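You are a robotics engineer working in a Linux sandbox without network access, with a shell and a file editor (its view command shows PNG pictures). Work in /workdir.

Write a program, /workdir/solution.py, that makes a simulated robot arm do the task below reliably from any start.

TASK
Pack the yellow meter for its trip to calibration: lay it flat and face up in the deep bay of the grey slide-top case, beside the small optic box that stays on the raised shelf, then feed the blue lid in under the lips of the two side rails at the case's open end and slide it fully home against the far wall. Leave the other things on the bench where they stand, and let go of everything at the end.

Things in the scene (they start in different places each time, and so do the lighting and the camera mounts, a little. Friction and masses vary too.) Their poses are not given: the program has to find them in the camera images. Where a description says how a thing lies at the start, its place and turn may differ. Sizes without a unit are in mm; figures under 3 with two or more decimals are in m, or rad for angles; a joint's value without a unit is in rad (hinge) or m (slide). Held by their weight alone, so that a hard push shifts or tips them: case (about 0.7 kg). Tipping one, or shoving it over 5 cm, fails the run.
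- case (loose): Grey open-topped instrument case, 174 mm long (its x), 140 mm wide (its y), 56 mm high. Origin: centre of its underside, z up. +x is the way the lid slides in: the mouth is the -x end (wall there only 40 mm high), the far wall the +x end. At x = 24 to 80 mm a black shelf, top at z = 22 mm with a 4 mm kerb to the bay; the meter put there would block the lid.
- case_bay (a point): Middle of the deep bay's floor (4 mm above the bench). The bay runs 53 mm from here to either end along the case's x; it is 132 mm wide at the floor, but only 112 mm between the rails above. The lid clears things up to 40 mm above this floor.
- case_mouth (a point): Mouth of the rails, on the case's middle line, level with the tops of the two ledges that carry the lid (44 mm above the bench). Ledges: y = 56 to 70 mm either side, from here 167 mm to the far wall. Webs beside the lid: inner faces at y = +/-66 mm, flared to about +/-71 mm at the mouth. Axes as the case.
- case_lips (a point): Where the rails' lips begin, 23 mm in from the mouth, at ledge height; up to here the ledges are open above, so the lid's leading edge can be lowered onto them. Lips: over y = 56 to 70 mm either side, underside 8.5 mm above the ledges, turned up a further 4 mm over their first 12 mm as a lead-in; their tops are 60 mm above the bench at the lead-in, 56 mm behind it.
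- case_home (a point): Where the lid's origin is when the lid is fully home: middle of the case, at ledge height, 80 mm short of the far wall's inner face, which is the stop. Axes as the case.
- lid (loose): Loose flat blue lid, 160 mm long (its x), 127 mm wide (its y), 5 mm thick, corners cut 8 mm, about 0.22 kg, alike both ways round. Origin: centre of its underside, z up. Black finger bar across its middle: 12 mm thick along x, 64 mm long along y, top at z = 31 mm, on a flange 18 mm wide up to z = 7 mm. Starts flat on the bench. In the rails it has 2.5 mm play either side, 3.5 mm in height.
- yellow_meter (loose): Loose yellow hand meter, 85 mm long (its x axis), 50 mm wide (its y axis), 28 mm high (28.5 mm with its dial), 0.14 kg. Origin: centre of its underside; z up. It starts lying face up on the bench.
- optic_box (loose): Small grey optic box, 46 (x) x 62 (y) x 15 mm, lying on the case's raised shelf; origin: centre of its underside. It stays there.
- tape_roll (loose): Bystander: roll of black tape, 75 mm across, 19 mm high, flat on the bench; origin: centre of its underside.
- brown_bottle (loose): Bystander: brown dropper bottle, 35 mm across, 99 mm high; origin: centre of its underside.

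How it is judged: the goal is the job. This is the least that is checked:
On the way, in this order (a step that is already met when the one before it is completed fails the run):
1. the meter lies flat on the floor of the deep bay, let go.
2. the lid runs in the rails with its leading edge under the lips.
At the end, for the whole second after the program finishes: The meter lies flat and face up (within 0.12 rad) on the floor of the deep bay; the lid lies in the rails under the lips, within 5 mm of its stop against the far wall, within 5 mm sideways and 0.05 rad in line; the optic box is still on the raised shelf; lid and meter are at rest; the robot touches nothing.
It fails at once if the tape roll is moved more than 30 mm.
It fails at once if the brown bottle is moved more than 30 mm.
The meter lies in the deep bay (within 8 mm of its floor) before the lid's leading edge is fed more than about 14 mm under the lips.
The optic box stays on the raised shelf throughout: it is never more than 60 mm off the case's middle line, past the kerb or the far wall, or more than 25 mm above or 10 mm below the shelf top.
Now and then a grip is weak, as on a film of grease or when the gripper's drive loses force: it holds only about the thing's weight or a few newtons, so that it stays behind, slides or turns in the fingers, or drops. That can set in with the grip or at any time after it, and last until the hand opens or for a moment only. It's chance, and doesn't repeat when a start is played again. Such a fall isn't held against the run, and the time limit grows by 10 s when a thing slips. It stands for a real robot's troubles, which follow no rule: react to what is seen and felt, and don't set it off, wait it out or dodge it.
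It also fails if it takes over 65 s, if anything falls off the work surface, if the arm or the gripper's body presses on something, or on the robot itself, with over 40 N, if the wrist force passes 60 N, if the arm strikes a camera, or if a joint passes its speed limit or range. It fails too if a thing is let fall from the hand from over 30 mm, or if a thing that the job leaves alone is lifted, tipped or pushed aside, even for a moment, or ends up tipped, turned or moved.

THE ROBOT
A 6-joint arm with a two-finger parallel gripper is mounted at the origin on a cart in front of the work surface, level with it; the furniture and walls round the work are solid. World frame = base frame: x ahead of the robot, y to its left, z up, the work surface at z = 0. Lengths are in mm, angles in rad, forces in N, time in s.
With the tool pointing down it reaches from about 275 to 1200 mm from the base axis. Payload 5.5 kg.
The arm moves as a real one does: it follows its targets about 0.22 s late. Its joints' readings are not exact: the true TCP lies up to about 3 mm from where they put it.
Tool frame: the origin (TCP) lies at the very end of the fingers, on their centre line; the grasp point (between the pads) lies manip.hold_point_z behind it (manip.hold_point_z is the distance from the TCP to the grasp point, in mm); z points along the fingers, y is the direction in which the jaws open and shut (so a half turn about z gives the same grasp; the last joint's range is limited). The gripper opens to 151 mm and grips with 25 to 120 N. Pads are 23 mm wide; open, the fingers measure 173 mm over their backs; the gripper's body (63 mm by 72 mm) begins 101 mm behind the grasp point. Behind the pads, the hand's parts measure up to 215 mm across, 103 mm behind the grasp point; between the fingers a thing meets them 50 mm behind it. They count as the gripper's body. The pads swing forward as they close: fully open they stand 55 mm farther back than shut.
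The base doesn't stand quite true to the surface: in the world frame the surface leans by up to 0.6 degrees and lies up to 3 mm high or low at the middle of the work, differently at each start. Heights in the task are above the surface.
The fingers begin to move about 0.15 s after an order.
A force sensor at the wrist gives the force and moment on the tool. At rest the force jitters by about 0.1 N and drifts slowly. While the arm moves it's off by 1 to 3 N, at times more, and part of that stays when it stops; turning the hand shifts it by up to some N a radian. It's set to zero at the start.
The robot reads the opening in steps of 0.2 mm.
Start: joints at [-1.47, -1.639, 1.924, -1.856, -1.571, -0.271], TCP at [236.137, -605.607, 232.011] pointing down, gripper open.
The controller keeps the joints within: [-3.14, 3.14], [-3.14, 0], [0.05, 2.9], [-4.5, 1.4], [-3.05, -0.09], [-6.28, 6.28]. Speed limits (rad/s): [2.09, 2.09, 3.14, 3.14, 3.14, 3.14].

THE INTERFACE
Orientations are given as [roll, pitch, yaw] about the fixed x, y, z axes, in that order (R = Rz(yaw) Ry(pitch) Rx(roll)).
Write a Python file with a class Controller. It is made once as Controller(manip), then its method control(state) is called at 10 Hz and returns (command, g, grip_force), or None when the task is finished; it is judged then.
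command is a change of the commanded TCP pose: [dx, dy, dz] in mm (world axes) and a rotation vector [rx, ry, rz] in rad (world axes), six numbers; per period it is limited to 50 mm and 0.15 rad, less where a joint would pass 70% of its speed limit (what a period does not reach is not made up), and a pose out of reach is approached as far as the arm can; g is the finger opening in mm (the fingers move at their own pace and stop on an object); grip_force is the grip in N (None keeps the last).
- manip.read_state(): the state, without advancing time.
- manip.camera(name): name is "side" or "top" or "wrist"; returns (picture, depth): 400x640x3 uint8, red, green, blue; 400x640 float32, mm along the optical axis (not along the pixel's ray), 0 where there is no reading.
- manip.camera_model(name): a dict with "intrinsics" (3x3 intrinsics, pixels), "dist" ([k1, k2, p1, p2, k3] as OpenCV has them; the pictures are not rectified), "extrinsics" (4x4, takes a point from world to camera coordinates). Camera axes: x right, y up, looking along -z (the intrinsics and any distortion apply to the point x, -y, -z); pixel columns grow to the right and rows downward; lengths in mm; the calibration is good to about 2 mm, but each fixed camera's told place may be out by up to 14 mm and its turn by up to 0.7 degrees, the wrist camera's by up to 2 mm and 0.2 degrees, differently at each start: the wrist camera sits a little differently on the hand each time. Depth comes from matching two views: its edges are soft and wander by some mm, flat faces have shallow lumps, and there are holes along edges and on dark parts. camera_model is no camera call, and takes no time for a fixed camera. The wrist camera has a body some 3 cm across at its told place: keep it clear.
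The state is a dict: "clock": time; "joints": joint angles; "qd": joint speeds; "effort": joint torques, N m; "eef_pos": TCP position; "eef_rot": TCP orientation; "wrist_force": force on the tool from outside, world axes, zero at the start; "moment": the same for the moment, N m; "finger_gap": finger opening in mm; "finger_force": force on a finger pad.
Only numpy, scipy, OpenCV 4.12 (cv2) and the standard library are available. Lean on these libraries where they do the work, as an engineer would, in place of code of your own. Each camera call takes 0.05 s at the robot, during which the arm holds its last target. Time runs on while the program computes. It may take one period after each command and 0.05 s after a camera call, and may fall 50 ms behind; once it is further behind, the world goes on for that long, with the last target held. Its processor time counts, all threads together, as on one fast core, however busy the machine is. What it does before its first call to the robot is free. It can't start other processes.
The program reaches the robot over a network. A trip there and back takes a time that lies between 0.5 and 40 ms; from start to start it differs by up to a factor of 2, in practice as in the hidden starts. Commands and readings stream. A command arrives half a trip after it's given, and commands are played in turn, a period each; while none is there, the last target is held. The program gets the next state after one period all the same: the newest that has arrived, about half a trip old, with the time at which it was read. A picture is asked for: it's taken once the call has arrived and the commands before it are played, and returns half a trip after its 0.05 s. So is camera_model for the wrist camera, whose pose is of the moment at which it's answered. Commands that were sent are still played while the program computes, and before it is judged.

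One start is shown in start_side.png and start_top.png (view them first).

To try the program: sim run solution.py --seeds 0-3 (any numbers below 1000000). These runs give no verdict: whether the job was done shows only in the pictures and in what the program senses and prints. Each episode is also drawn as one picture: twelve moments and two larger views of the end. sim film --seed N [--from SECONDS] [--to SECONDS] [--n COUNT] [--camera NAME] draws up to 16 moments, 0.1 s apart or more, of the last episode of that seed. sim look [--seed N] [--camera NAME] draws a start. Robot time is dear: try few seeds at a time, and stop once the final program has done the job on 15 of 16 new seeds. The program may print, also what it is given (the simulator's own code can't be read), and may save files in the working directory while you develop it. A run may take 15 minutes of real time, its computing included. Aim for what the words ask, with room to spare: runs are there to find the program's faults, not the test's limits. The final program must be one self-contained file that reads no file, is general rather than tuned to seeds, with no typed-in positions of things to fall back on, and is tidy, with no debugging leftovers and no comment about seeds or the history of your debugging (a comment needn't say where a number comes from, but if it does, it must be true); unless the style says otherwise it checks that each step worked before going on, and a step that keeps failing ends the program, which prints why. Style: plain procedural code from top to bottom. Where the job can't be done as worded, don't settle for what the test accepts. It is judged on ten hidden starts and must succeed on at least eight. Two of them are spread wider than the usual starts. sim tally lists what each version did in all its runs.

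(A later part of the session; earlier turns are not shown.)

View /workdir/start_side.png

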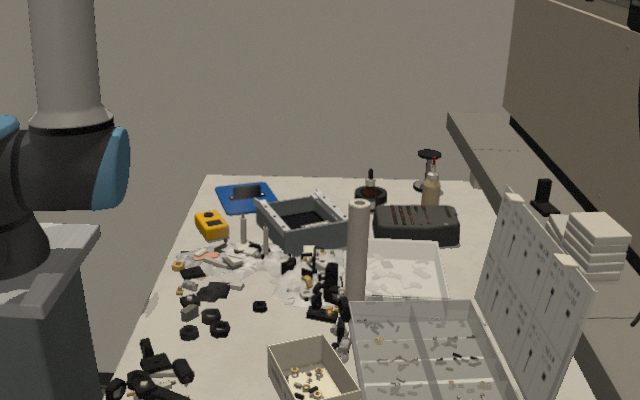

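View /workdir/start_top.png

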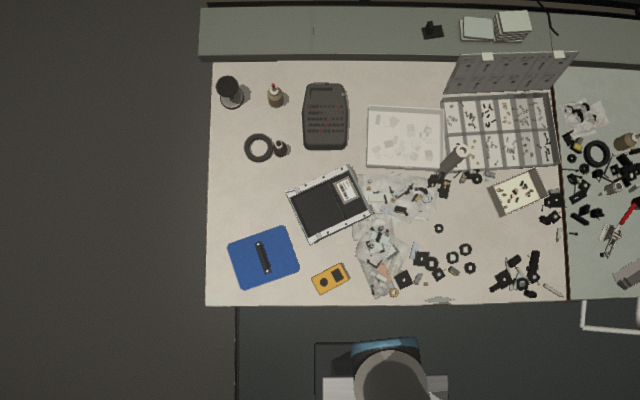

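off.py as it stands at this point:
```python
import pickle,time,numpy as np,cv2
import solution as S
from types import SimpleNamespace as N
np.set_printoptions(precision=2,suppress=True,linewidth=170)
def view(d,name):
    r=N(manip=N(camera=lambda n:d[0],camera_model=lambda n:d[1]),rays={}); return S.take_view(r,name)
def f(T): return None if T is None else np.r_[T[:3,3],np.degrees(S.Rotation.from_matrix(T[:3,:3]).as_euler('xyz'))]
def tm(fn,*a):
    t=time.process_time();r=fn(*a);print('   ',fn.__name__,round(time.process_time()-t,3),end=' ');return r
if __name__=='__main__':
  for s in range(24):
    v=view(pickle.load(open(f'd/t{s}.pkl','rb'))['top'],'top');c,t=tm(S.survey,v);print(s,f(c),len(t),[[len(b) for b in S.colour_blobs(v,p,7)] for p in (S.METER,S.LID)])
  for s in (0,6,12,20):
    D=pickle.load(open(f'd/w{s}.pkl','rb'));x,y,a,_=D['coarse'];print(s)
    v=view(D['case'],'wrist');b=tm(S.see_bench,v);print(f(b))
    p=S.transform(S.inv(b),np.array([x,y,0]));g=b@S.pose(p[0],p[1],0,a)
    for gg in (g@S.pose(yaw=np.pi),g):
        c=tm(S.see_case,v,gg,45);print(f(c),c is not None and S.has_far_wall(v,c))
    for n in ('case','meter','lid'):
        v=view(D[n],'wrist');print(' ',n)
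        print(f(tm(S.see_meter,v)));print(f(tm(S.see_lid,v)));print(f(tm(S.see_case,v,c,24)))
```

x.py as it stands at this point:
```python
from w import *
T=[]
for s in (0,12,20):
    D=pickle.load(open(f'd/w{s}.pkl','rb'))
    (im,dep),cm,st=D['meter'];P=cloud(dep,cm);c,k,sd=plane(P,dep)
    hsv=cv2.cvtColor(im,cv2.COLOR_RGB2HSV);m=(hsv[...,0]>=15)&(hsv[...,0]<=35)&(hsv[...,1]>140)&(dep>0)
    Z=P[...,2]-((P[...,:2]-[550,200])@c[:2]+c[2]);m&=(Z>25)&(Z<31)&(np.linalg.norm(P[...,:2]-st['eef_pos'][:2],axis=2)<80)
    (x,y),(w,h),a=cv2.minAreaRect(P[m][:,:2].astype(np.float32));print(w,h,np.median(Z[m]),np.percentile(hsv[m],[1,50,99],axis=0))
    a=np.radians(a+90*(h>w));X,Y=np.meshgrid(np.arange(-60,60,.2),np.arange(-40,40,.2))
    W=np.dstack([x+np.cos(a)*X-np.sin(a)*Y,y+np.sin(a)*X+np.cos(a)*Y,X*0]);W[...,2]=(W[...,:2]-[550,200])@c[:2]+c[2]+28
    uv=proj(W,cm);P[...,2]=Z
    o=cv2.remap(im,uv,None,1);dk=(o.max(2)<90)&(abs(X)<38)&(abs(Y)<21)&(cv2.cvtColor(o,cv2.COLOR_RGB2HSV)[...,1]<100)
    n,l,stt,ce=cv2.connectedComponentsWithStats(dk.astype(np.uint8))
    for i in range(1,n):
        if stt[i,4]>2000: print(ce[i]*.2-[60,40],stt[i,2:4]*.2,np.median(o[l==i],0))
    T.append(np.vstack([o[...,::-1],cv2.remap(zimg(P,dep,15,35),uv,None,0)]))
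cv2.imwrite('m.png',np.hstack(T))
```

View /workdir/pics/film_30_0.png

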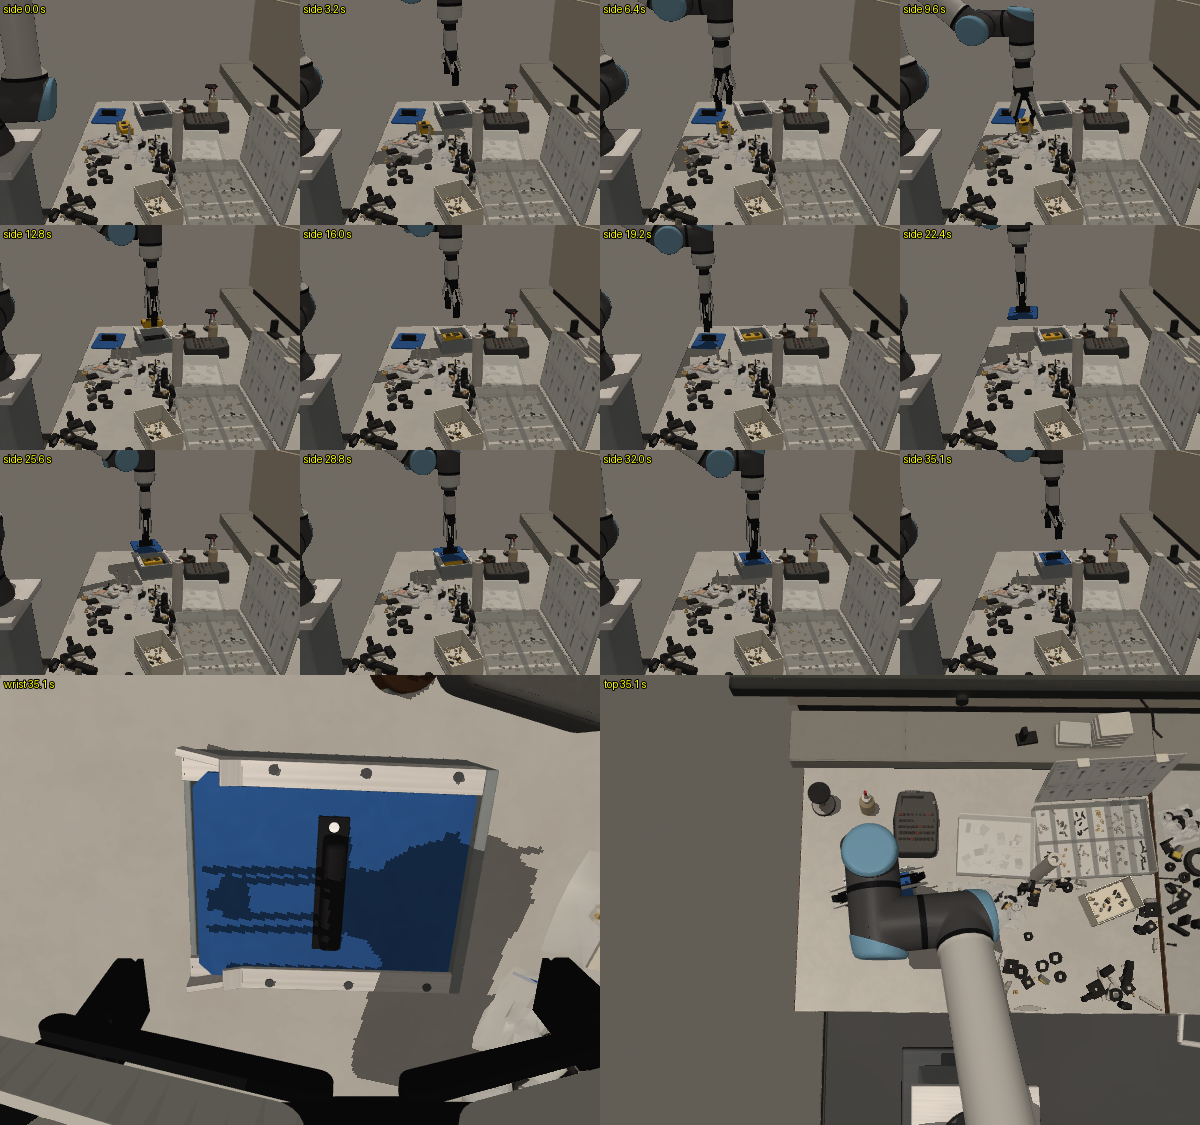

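```bash
cd /workdir; cat > x.py <<'E'
from off import *
for s in range(24):
    v=view(pickle.load(open(f'd/t{s}.pkl','rb'))['top'],'top');P=v.points.reshape(-1,3);c,_=S.survey(v)
    Q=P[(P[:,1]>420)&(P[:,2]>40)&(P[:,2]<300)&(P[:,0]>350)&(P[:,0]<750)]
    A=np.c_[Q[:,0]-500,Q[:,2]-100,np.ones(len(Q))];k=np.linalg.lstsq(A,Q[:,1],rcond=None)[0]
    tail=S.transform(c,np.array([[-237,55.5,0],[-229,63.5,0],[-237,-55.5,0]]))[:,1].max()
    lid=S.colour_blobs(v,S.LID,7)[0]
    print(s,len(Q),k,'tail',round(tail-k[2]),'lid centre',round(np.median(lid[:,1])-k[2]),'lid max',round(lid[:,1].max()-k[2]), P[P[:,1]>420][:,2].max())
L=pickle.load(open('d/r_d1d851.pkl','rb'))
T=[]
for d in L['views'][1:]:
    v=view(d,'wrist');P=v.points.reshape(-1,3);Q=P[(P[:,1]>465)&(P[:,2]>10)]
    print(d[2]['eef_pos'],len(Q),np.percentile(Q,[5,50,95],axis=0).ravel() if len(Q) else '')
    T.append(d[0][0][...,::-1])
T+= [T[0]*0]*3
cv2.imwrite('m.png',np.vstack([np.hstack(T[k:k+3]) for k in range(0,12,3)]))
E
python3 x.py
```

View /workdir/m.png

```text
0 4965 [ -0.01  -0.   481.02] tail -5 lid centre -207 lid max -125 955.385
1 5307 [ -0.01  -0.   495.59] tail -36 lid centre -160 lid max -69 904.65985
2 4845 [ -0.01  -0.01 483.49] tail -50 lid centre -129 lid max -63 951.371
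3 5046 [ -0.     0.01 468.43] tail -62 lid centre -135 lid max -38 940.72943
4 5229 [ -0.02  -0.01 485.69] tail -69 lid centre -165 lid max -78 902.8815
5 5018 [ -0.    -0.   478.61] tail -35 lid centre -139 lid max -53 945.7695
6 5093 [  0.01   0.01 474.83] tail -88 lid centre -162 lid max -65 936.4933
7 4986 [  0.01  -0.01 477.58] tail 3 lid centre -123 lid max -36 912.76306
8 4593 [ -0.    -0.01 472.08] tail -76 lid centre -189 lid max -104 944.18445
9 4911 [ -0.     0.01 484.96] tail -168 lid centre -133 lid max -38 958.2039
10 4846 [ -0.01  -0.02 483.51] tail -32 lid centre -142 lid max -61 934.9226
11 5317 [  0.     0.01 478.98] tail -34 lid centre -141 lid max -48 927.2882
12 4893 [ -0.    -0.01 490.7 ] tail -191 lid centre -126 lid max -46 947.579
13 5326 [ -0.01   0.   486.52] tail -54 lid centre -108 lid max -35 919.1581
14 5191 [  0.    -0.   495.14] tail 13 lid centre -185 lid max -99 913.03235
15 5211 [  0.01  -0.03 485.39] tail -65 lid centre -126 lid max -51 918.77374
16 4988 [ -0.01   0.02 467.82] tail -60 lid centre -97 lid max -32 954.8771
17 5119 [ -0.    -0.01 488.57] tail -95 lid centre -133 lid max -36 917.2081
18 5093 [ -0.    -0.01 489.89] tail -74 lid centre -206 lid max -115 941.9735
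19 5060 [  0.01  -0.01 495.41] tail -81 lid centre -154 lid max -62 934.5602
20 4792 [ -0.     0.01 468.65] tail -79 lid centre -118 lid max -46 932.9043
21 4838 [ -0.01  -0.   492.41] tail -72 lid centre -136 lid max -44 956.4331
22 4739 [ -0.01  -0.   476.98] tail -89 lid centre -160 lid max -94 958.41986
23 4804 [ -0.01   0.01 470.93] tail -63 lid centre -180 lid max -94 946.95337
[621.34 232.84 135.04] 5708 [419.58 480.08  11.11 571.15 481.37  20.67 665.37 482.74  30.01]
[498.59 128.34 110.11] 0 
[494.6  124.26  19.02] 0 
[605.96 266.82  84.43] 9616 [396.58 479.61  11.38 544.26 480.85  23.17 661.09 482.41  35.42]
[606.13 265.97 109.84] 14290 [444.26 479.27  12.8  573.88 480.55  36.65 658.28 482.    56.8 ]
[421.05 274.49 110.04] 18001 [267.93 479.27  13.91 392.58 480.59  45.24 475.15 482.11  70.11]
[413.22 273.49  29.  ] 5418 [308.43 479.44  11.33 346.56 480.67  24.29 395.93 481.93  44.46]
[576.49 391.08 130.19] 87772 [485.49 477.08  77.96 614.22 478.22 226.95 661.82 480.4  271.92]
[583.51 355.88  61.38] 59829 [471.38 477.9   24.07 593.56 479.05 106.56 661.13 480.72 149.09]
[610.2  238.47 109.99] 1315 [468.53 479.54  10.25 596.59 480.91  12.34 657.2  482.29  15.16]
```

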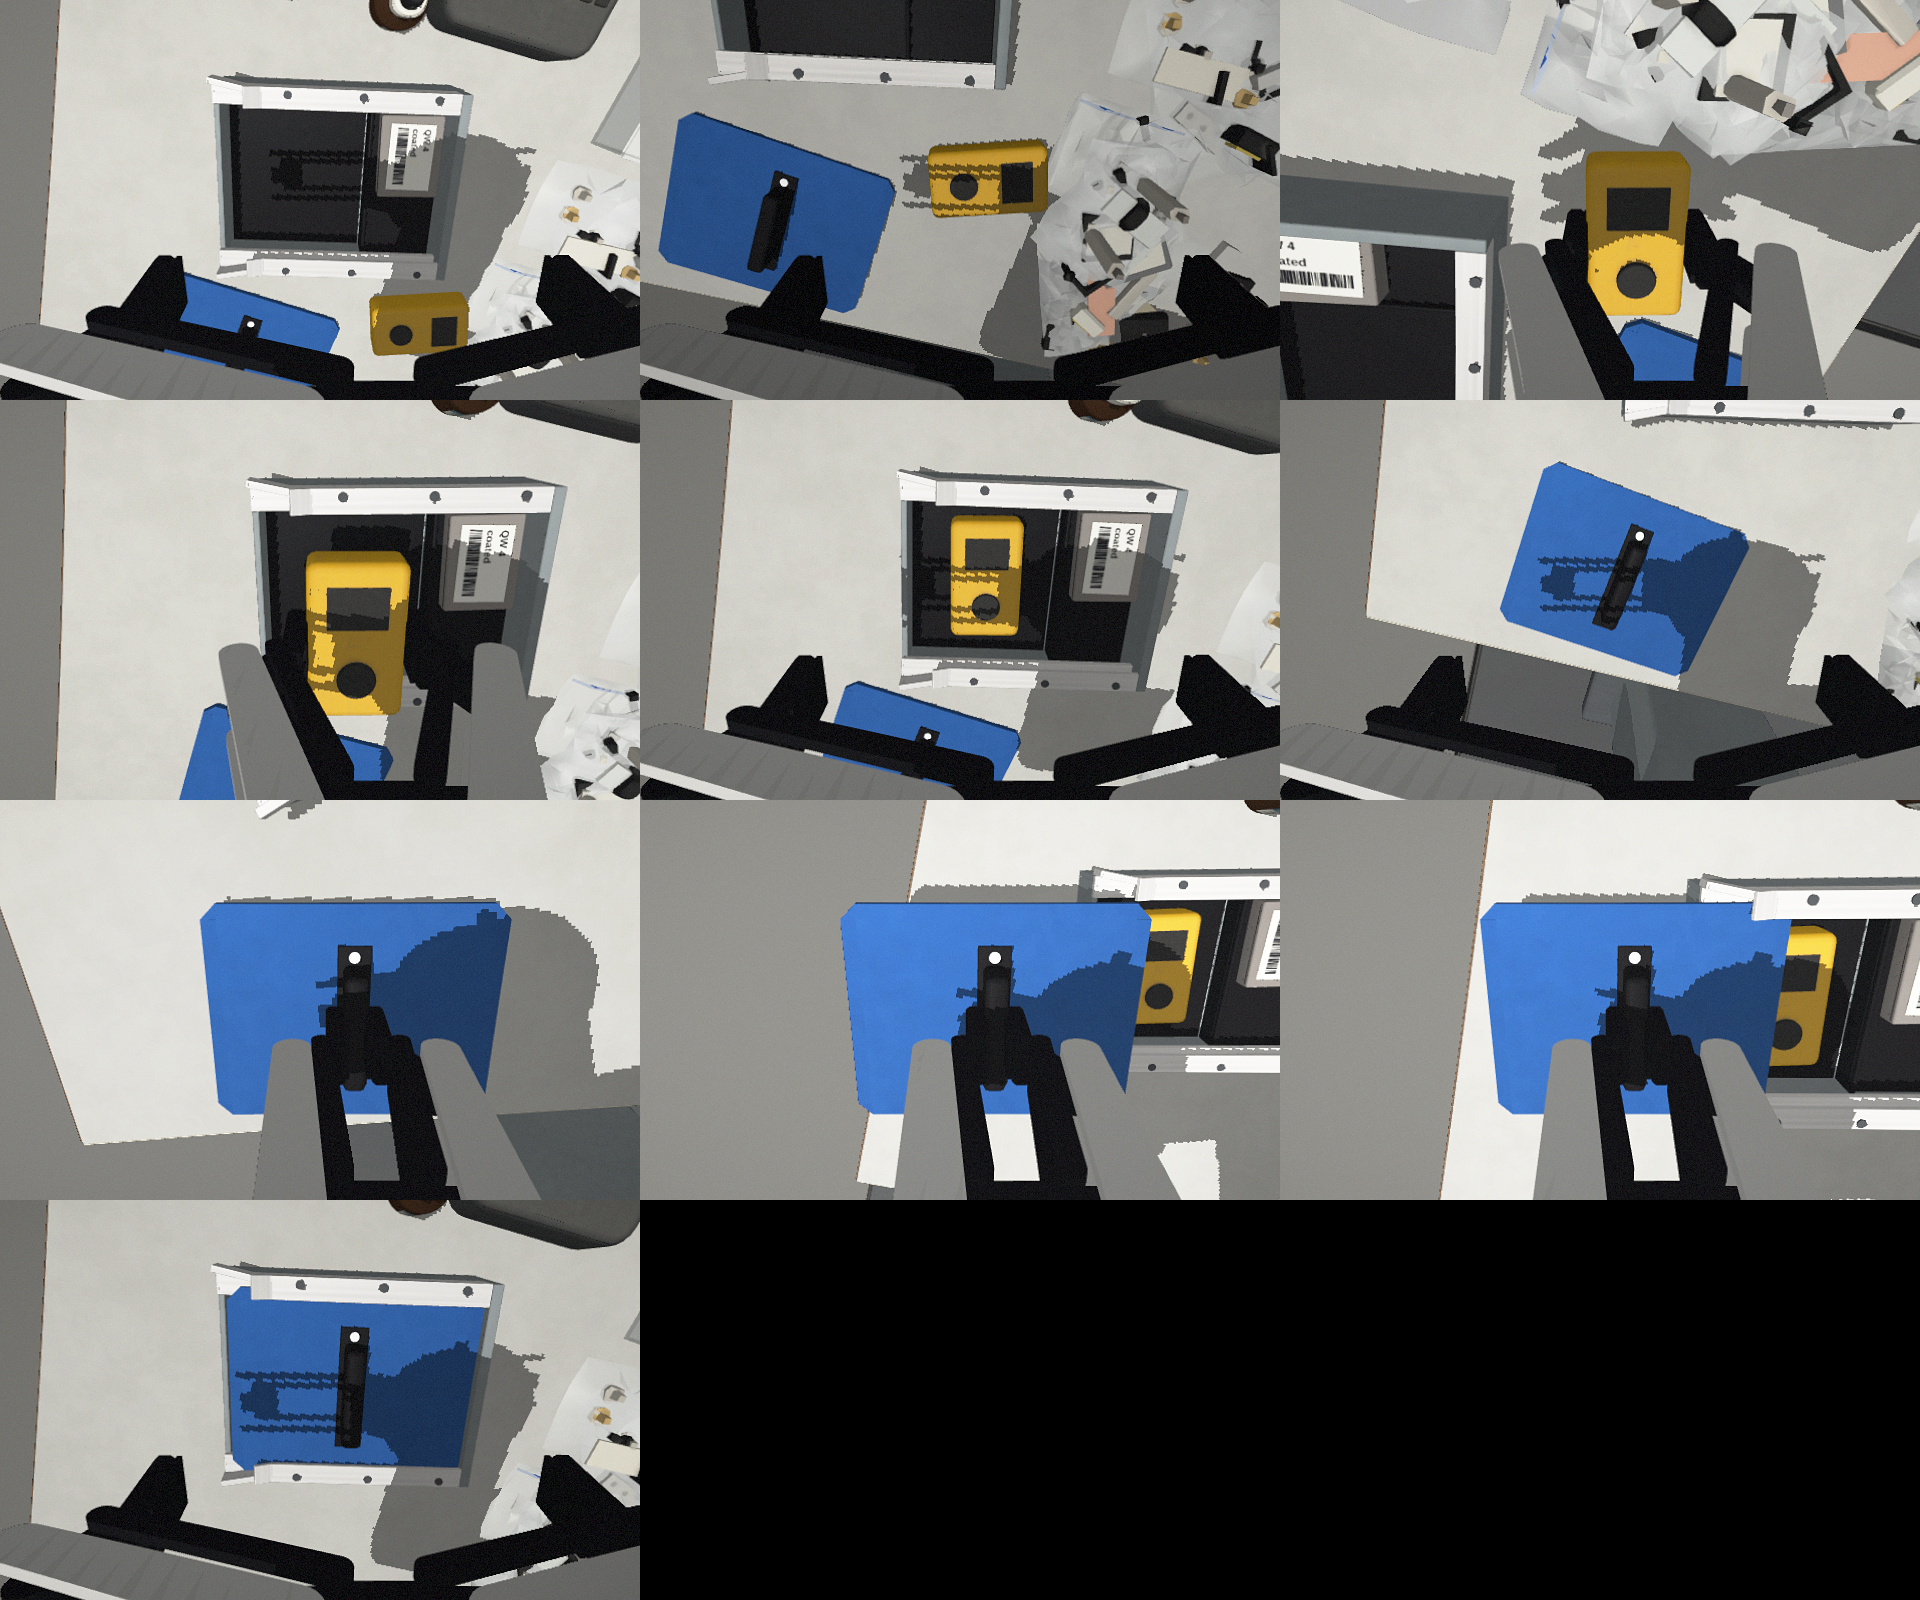

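```bash
cd /workdir; mkdir -p L; time (for s in $(seq 0 159); do p=$(sim look --seed $s --camera top | awk '{print $2}'); mv $p L/$s.png; done); cat > y.py <<'E'
from off import *
R=[]
for s in range(160):
    im=cv2.imread(f'L/{s}.png');hsv=cv2.cvtColor(im,cv2.COLOR_BGR2HSV)
    K=np.array([[540,0,317],[0,540,197],[0,0,1.]]);hsv=cv2.undistort(hsv,K,np.array([-.175,0,0,0]))
    v=hsv[50:350,150:480,2][::-1];l=v/np.percentile(v,90)
    x,y,_,a=S.best_match([S.band_pass(l)],2.45,lambda x,y:[S.case_template(x,y)[1]],118,np.radians(np.arange(0,360,3)))
    u=150+164.5+x/2.45;r=349-149.5-y/2.45
    tail=S.transform(S.pose(x,y,0,a),np.array([[-231,55.5,0],[-223,63.5,0],[-231,-55.5,0]]));t=tail[tail[:,0].argmin()]
    row=cv2.blur(hsv[...,2].astype(float),(1,15))[int(r)];e=np.diff(row[170:260]).argmax()+170.5
    ye=(cv2.inRange(hsv,*S.METER.hsv)>0)[100:330,150:480].sum()
    bl=np.argwhere((cv2.inRange(hsv,*S.LID.hsv)>0)[60:325,150:480])
    R.append((s,(150+164.5+t[0]/2.45-e)*2.45,np.degrees(a),u,r,ye,(np.median(bl[:,1])+150-e)*2.55))
R=np.array(R);print(R[R[:,1].argsort()][:22]);print(np.percentile(R[:,2],[0,2,10,90,98,100]));print(R[R[:,5].argsort()][:12]);print(R[R[:,6].argsort()][:6]);print(R[[0,7,14]])
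k=list(R[R[:,1].argsort()][:8,0].astype(int))+list(R[R[:,5].argsort()][:8,0].astype(int))
ims=[cv2.putText(cv2.resize(cv2.imread(f'L/{i}.png')[40:330,170:460],None,fx=1.6,fy=1.6),str(i),(5,30),0,1,(0,0,255),2) for i in k]
cv2.imwrite('m.png',np.vstack([np.hstack(ims[k:k+4]) for k in (0,4,8,12)]))
E
python3 y.py
```

View /workdir/m.png

```text
[[  55.   -106.92   21.    251.    187.    573.    156.82]
 [ 155.   -104.08   30.    250.    187.    557.    210.37]
 [  47.    -84.48   30.    268.    175.    522.    179.77]
 [ 107.    -83.53   36.    265.    189.    533.    159.38]
 [  86.    -79.97   21.    272.    182.    224.    210.37]
 [ 101.    -70.54   27.    269.    191.    494.    159.38]
 [  84.    -68.83   36.    265.    190.    559.    116.02]
 [ 103.    -64.88   30.    268.    200.    459.    258.82]
 [  74.    -58.59   33.    275.    186.    616.    105.82]
 [  46.    -55.08   30.    281.    185.    552.    141.52]
 [ 142.    -48.79   33.    269.    187.    526.    110.92]
 [ 139.    -42.72   12.    288.    202.    419.    133.88]
 [  14.    -41.72   39.    276.    187.    590.    161.92]
 [ 127.    -41.72   39.    280.    184.    514.    131.32]
 [  65.    -33.42   21.    285.    209.    523.     95.62]
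 [  64.    -33.42   21.    295.    201.    396.    174.67]
 [ 144.    -32.92   15.    284.    191.    272.    144.07]
 [ 143.    -29.19   33.    288.    191.    500.    103.27]
 [   7.    -26.07   21.    280.    193.    563.    103.27]
 [  42.    -20.78   30.    288.    198.    492.    118.57]
 [   0.    -20.67   12.    299.    193.    560.    182.32]
 [  90.    -19.23   24.    285.    200.    415.    105.82]]
[12. 12. 15. 39. 42. 90.]
[[  6.    52.72  30.   319.   189.   184.   131.32]
 [130.    17.66  27.   299.   196.   186.   103.27]
 [ 86.   -79.97  21.   272.   182.   224.   210.37]
 [ 80.    67.42  30.   318.   206.   237.   128.77]
 [151.    27.16  33.   312.   190.   264.   103.27]
 [144.   -32.92  15.   284.   191.   272.   144.07]
 [134.    36.52  36.   315.   218.   287.    95.62]
 [ 63.    65.92  36.   329.   207.   296.   128.77]
 [ 16.    29.77  24.   317.   199.   320.    72.67]
 [ 11.    11.18  12.   308.   203.   323.   113.47]
 [118.    24.08  18.   309.   203.   325.   108.37]
 [ 75.    71.26  33.   322.   206.   327.   151.72]]
[[ 16.    29.77  24.   317.   199.   320.    72.67]
 [132.   221.92  90.   321.   108.   573.    75.22]
 [131.    -6.08  30.   300.   200.   448.    77.77]
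 [ 72.    -4.53  24.   293.   193.   501.    80.32]
 [123.    63.28  18.   326.   186.   572.    80.32]
 [154.    60.07  30.   320.   203.   548.    80.32]]
[[  0.   -20.67  12.   299.   193.   560.   182.32]
 [  7.   -26.07  21.   280.   193.   563.   103.27]
 [ 14.   -41.72  39.   276.   187.   590.   161.92]]

real	4m28.290s
user	0m4.296s
sys	0m1.223s
```

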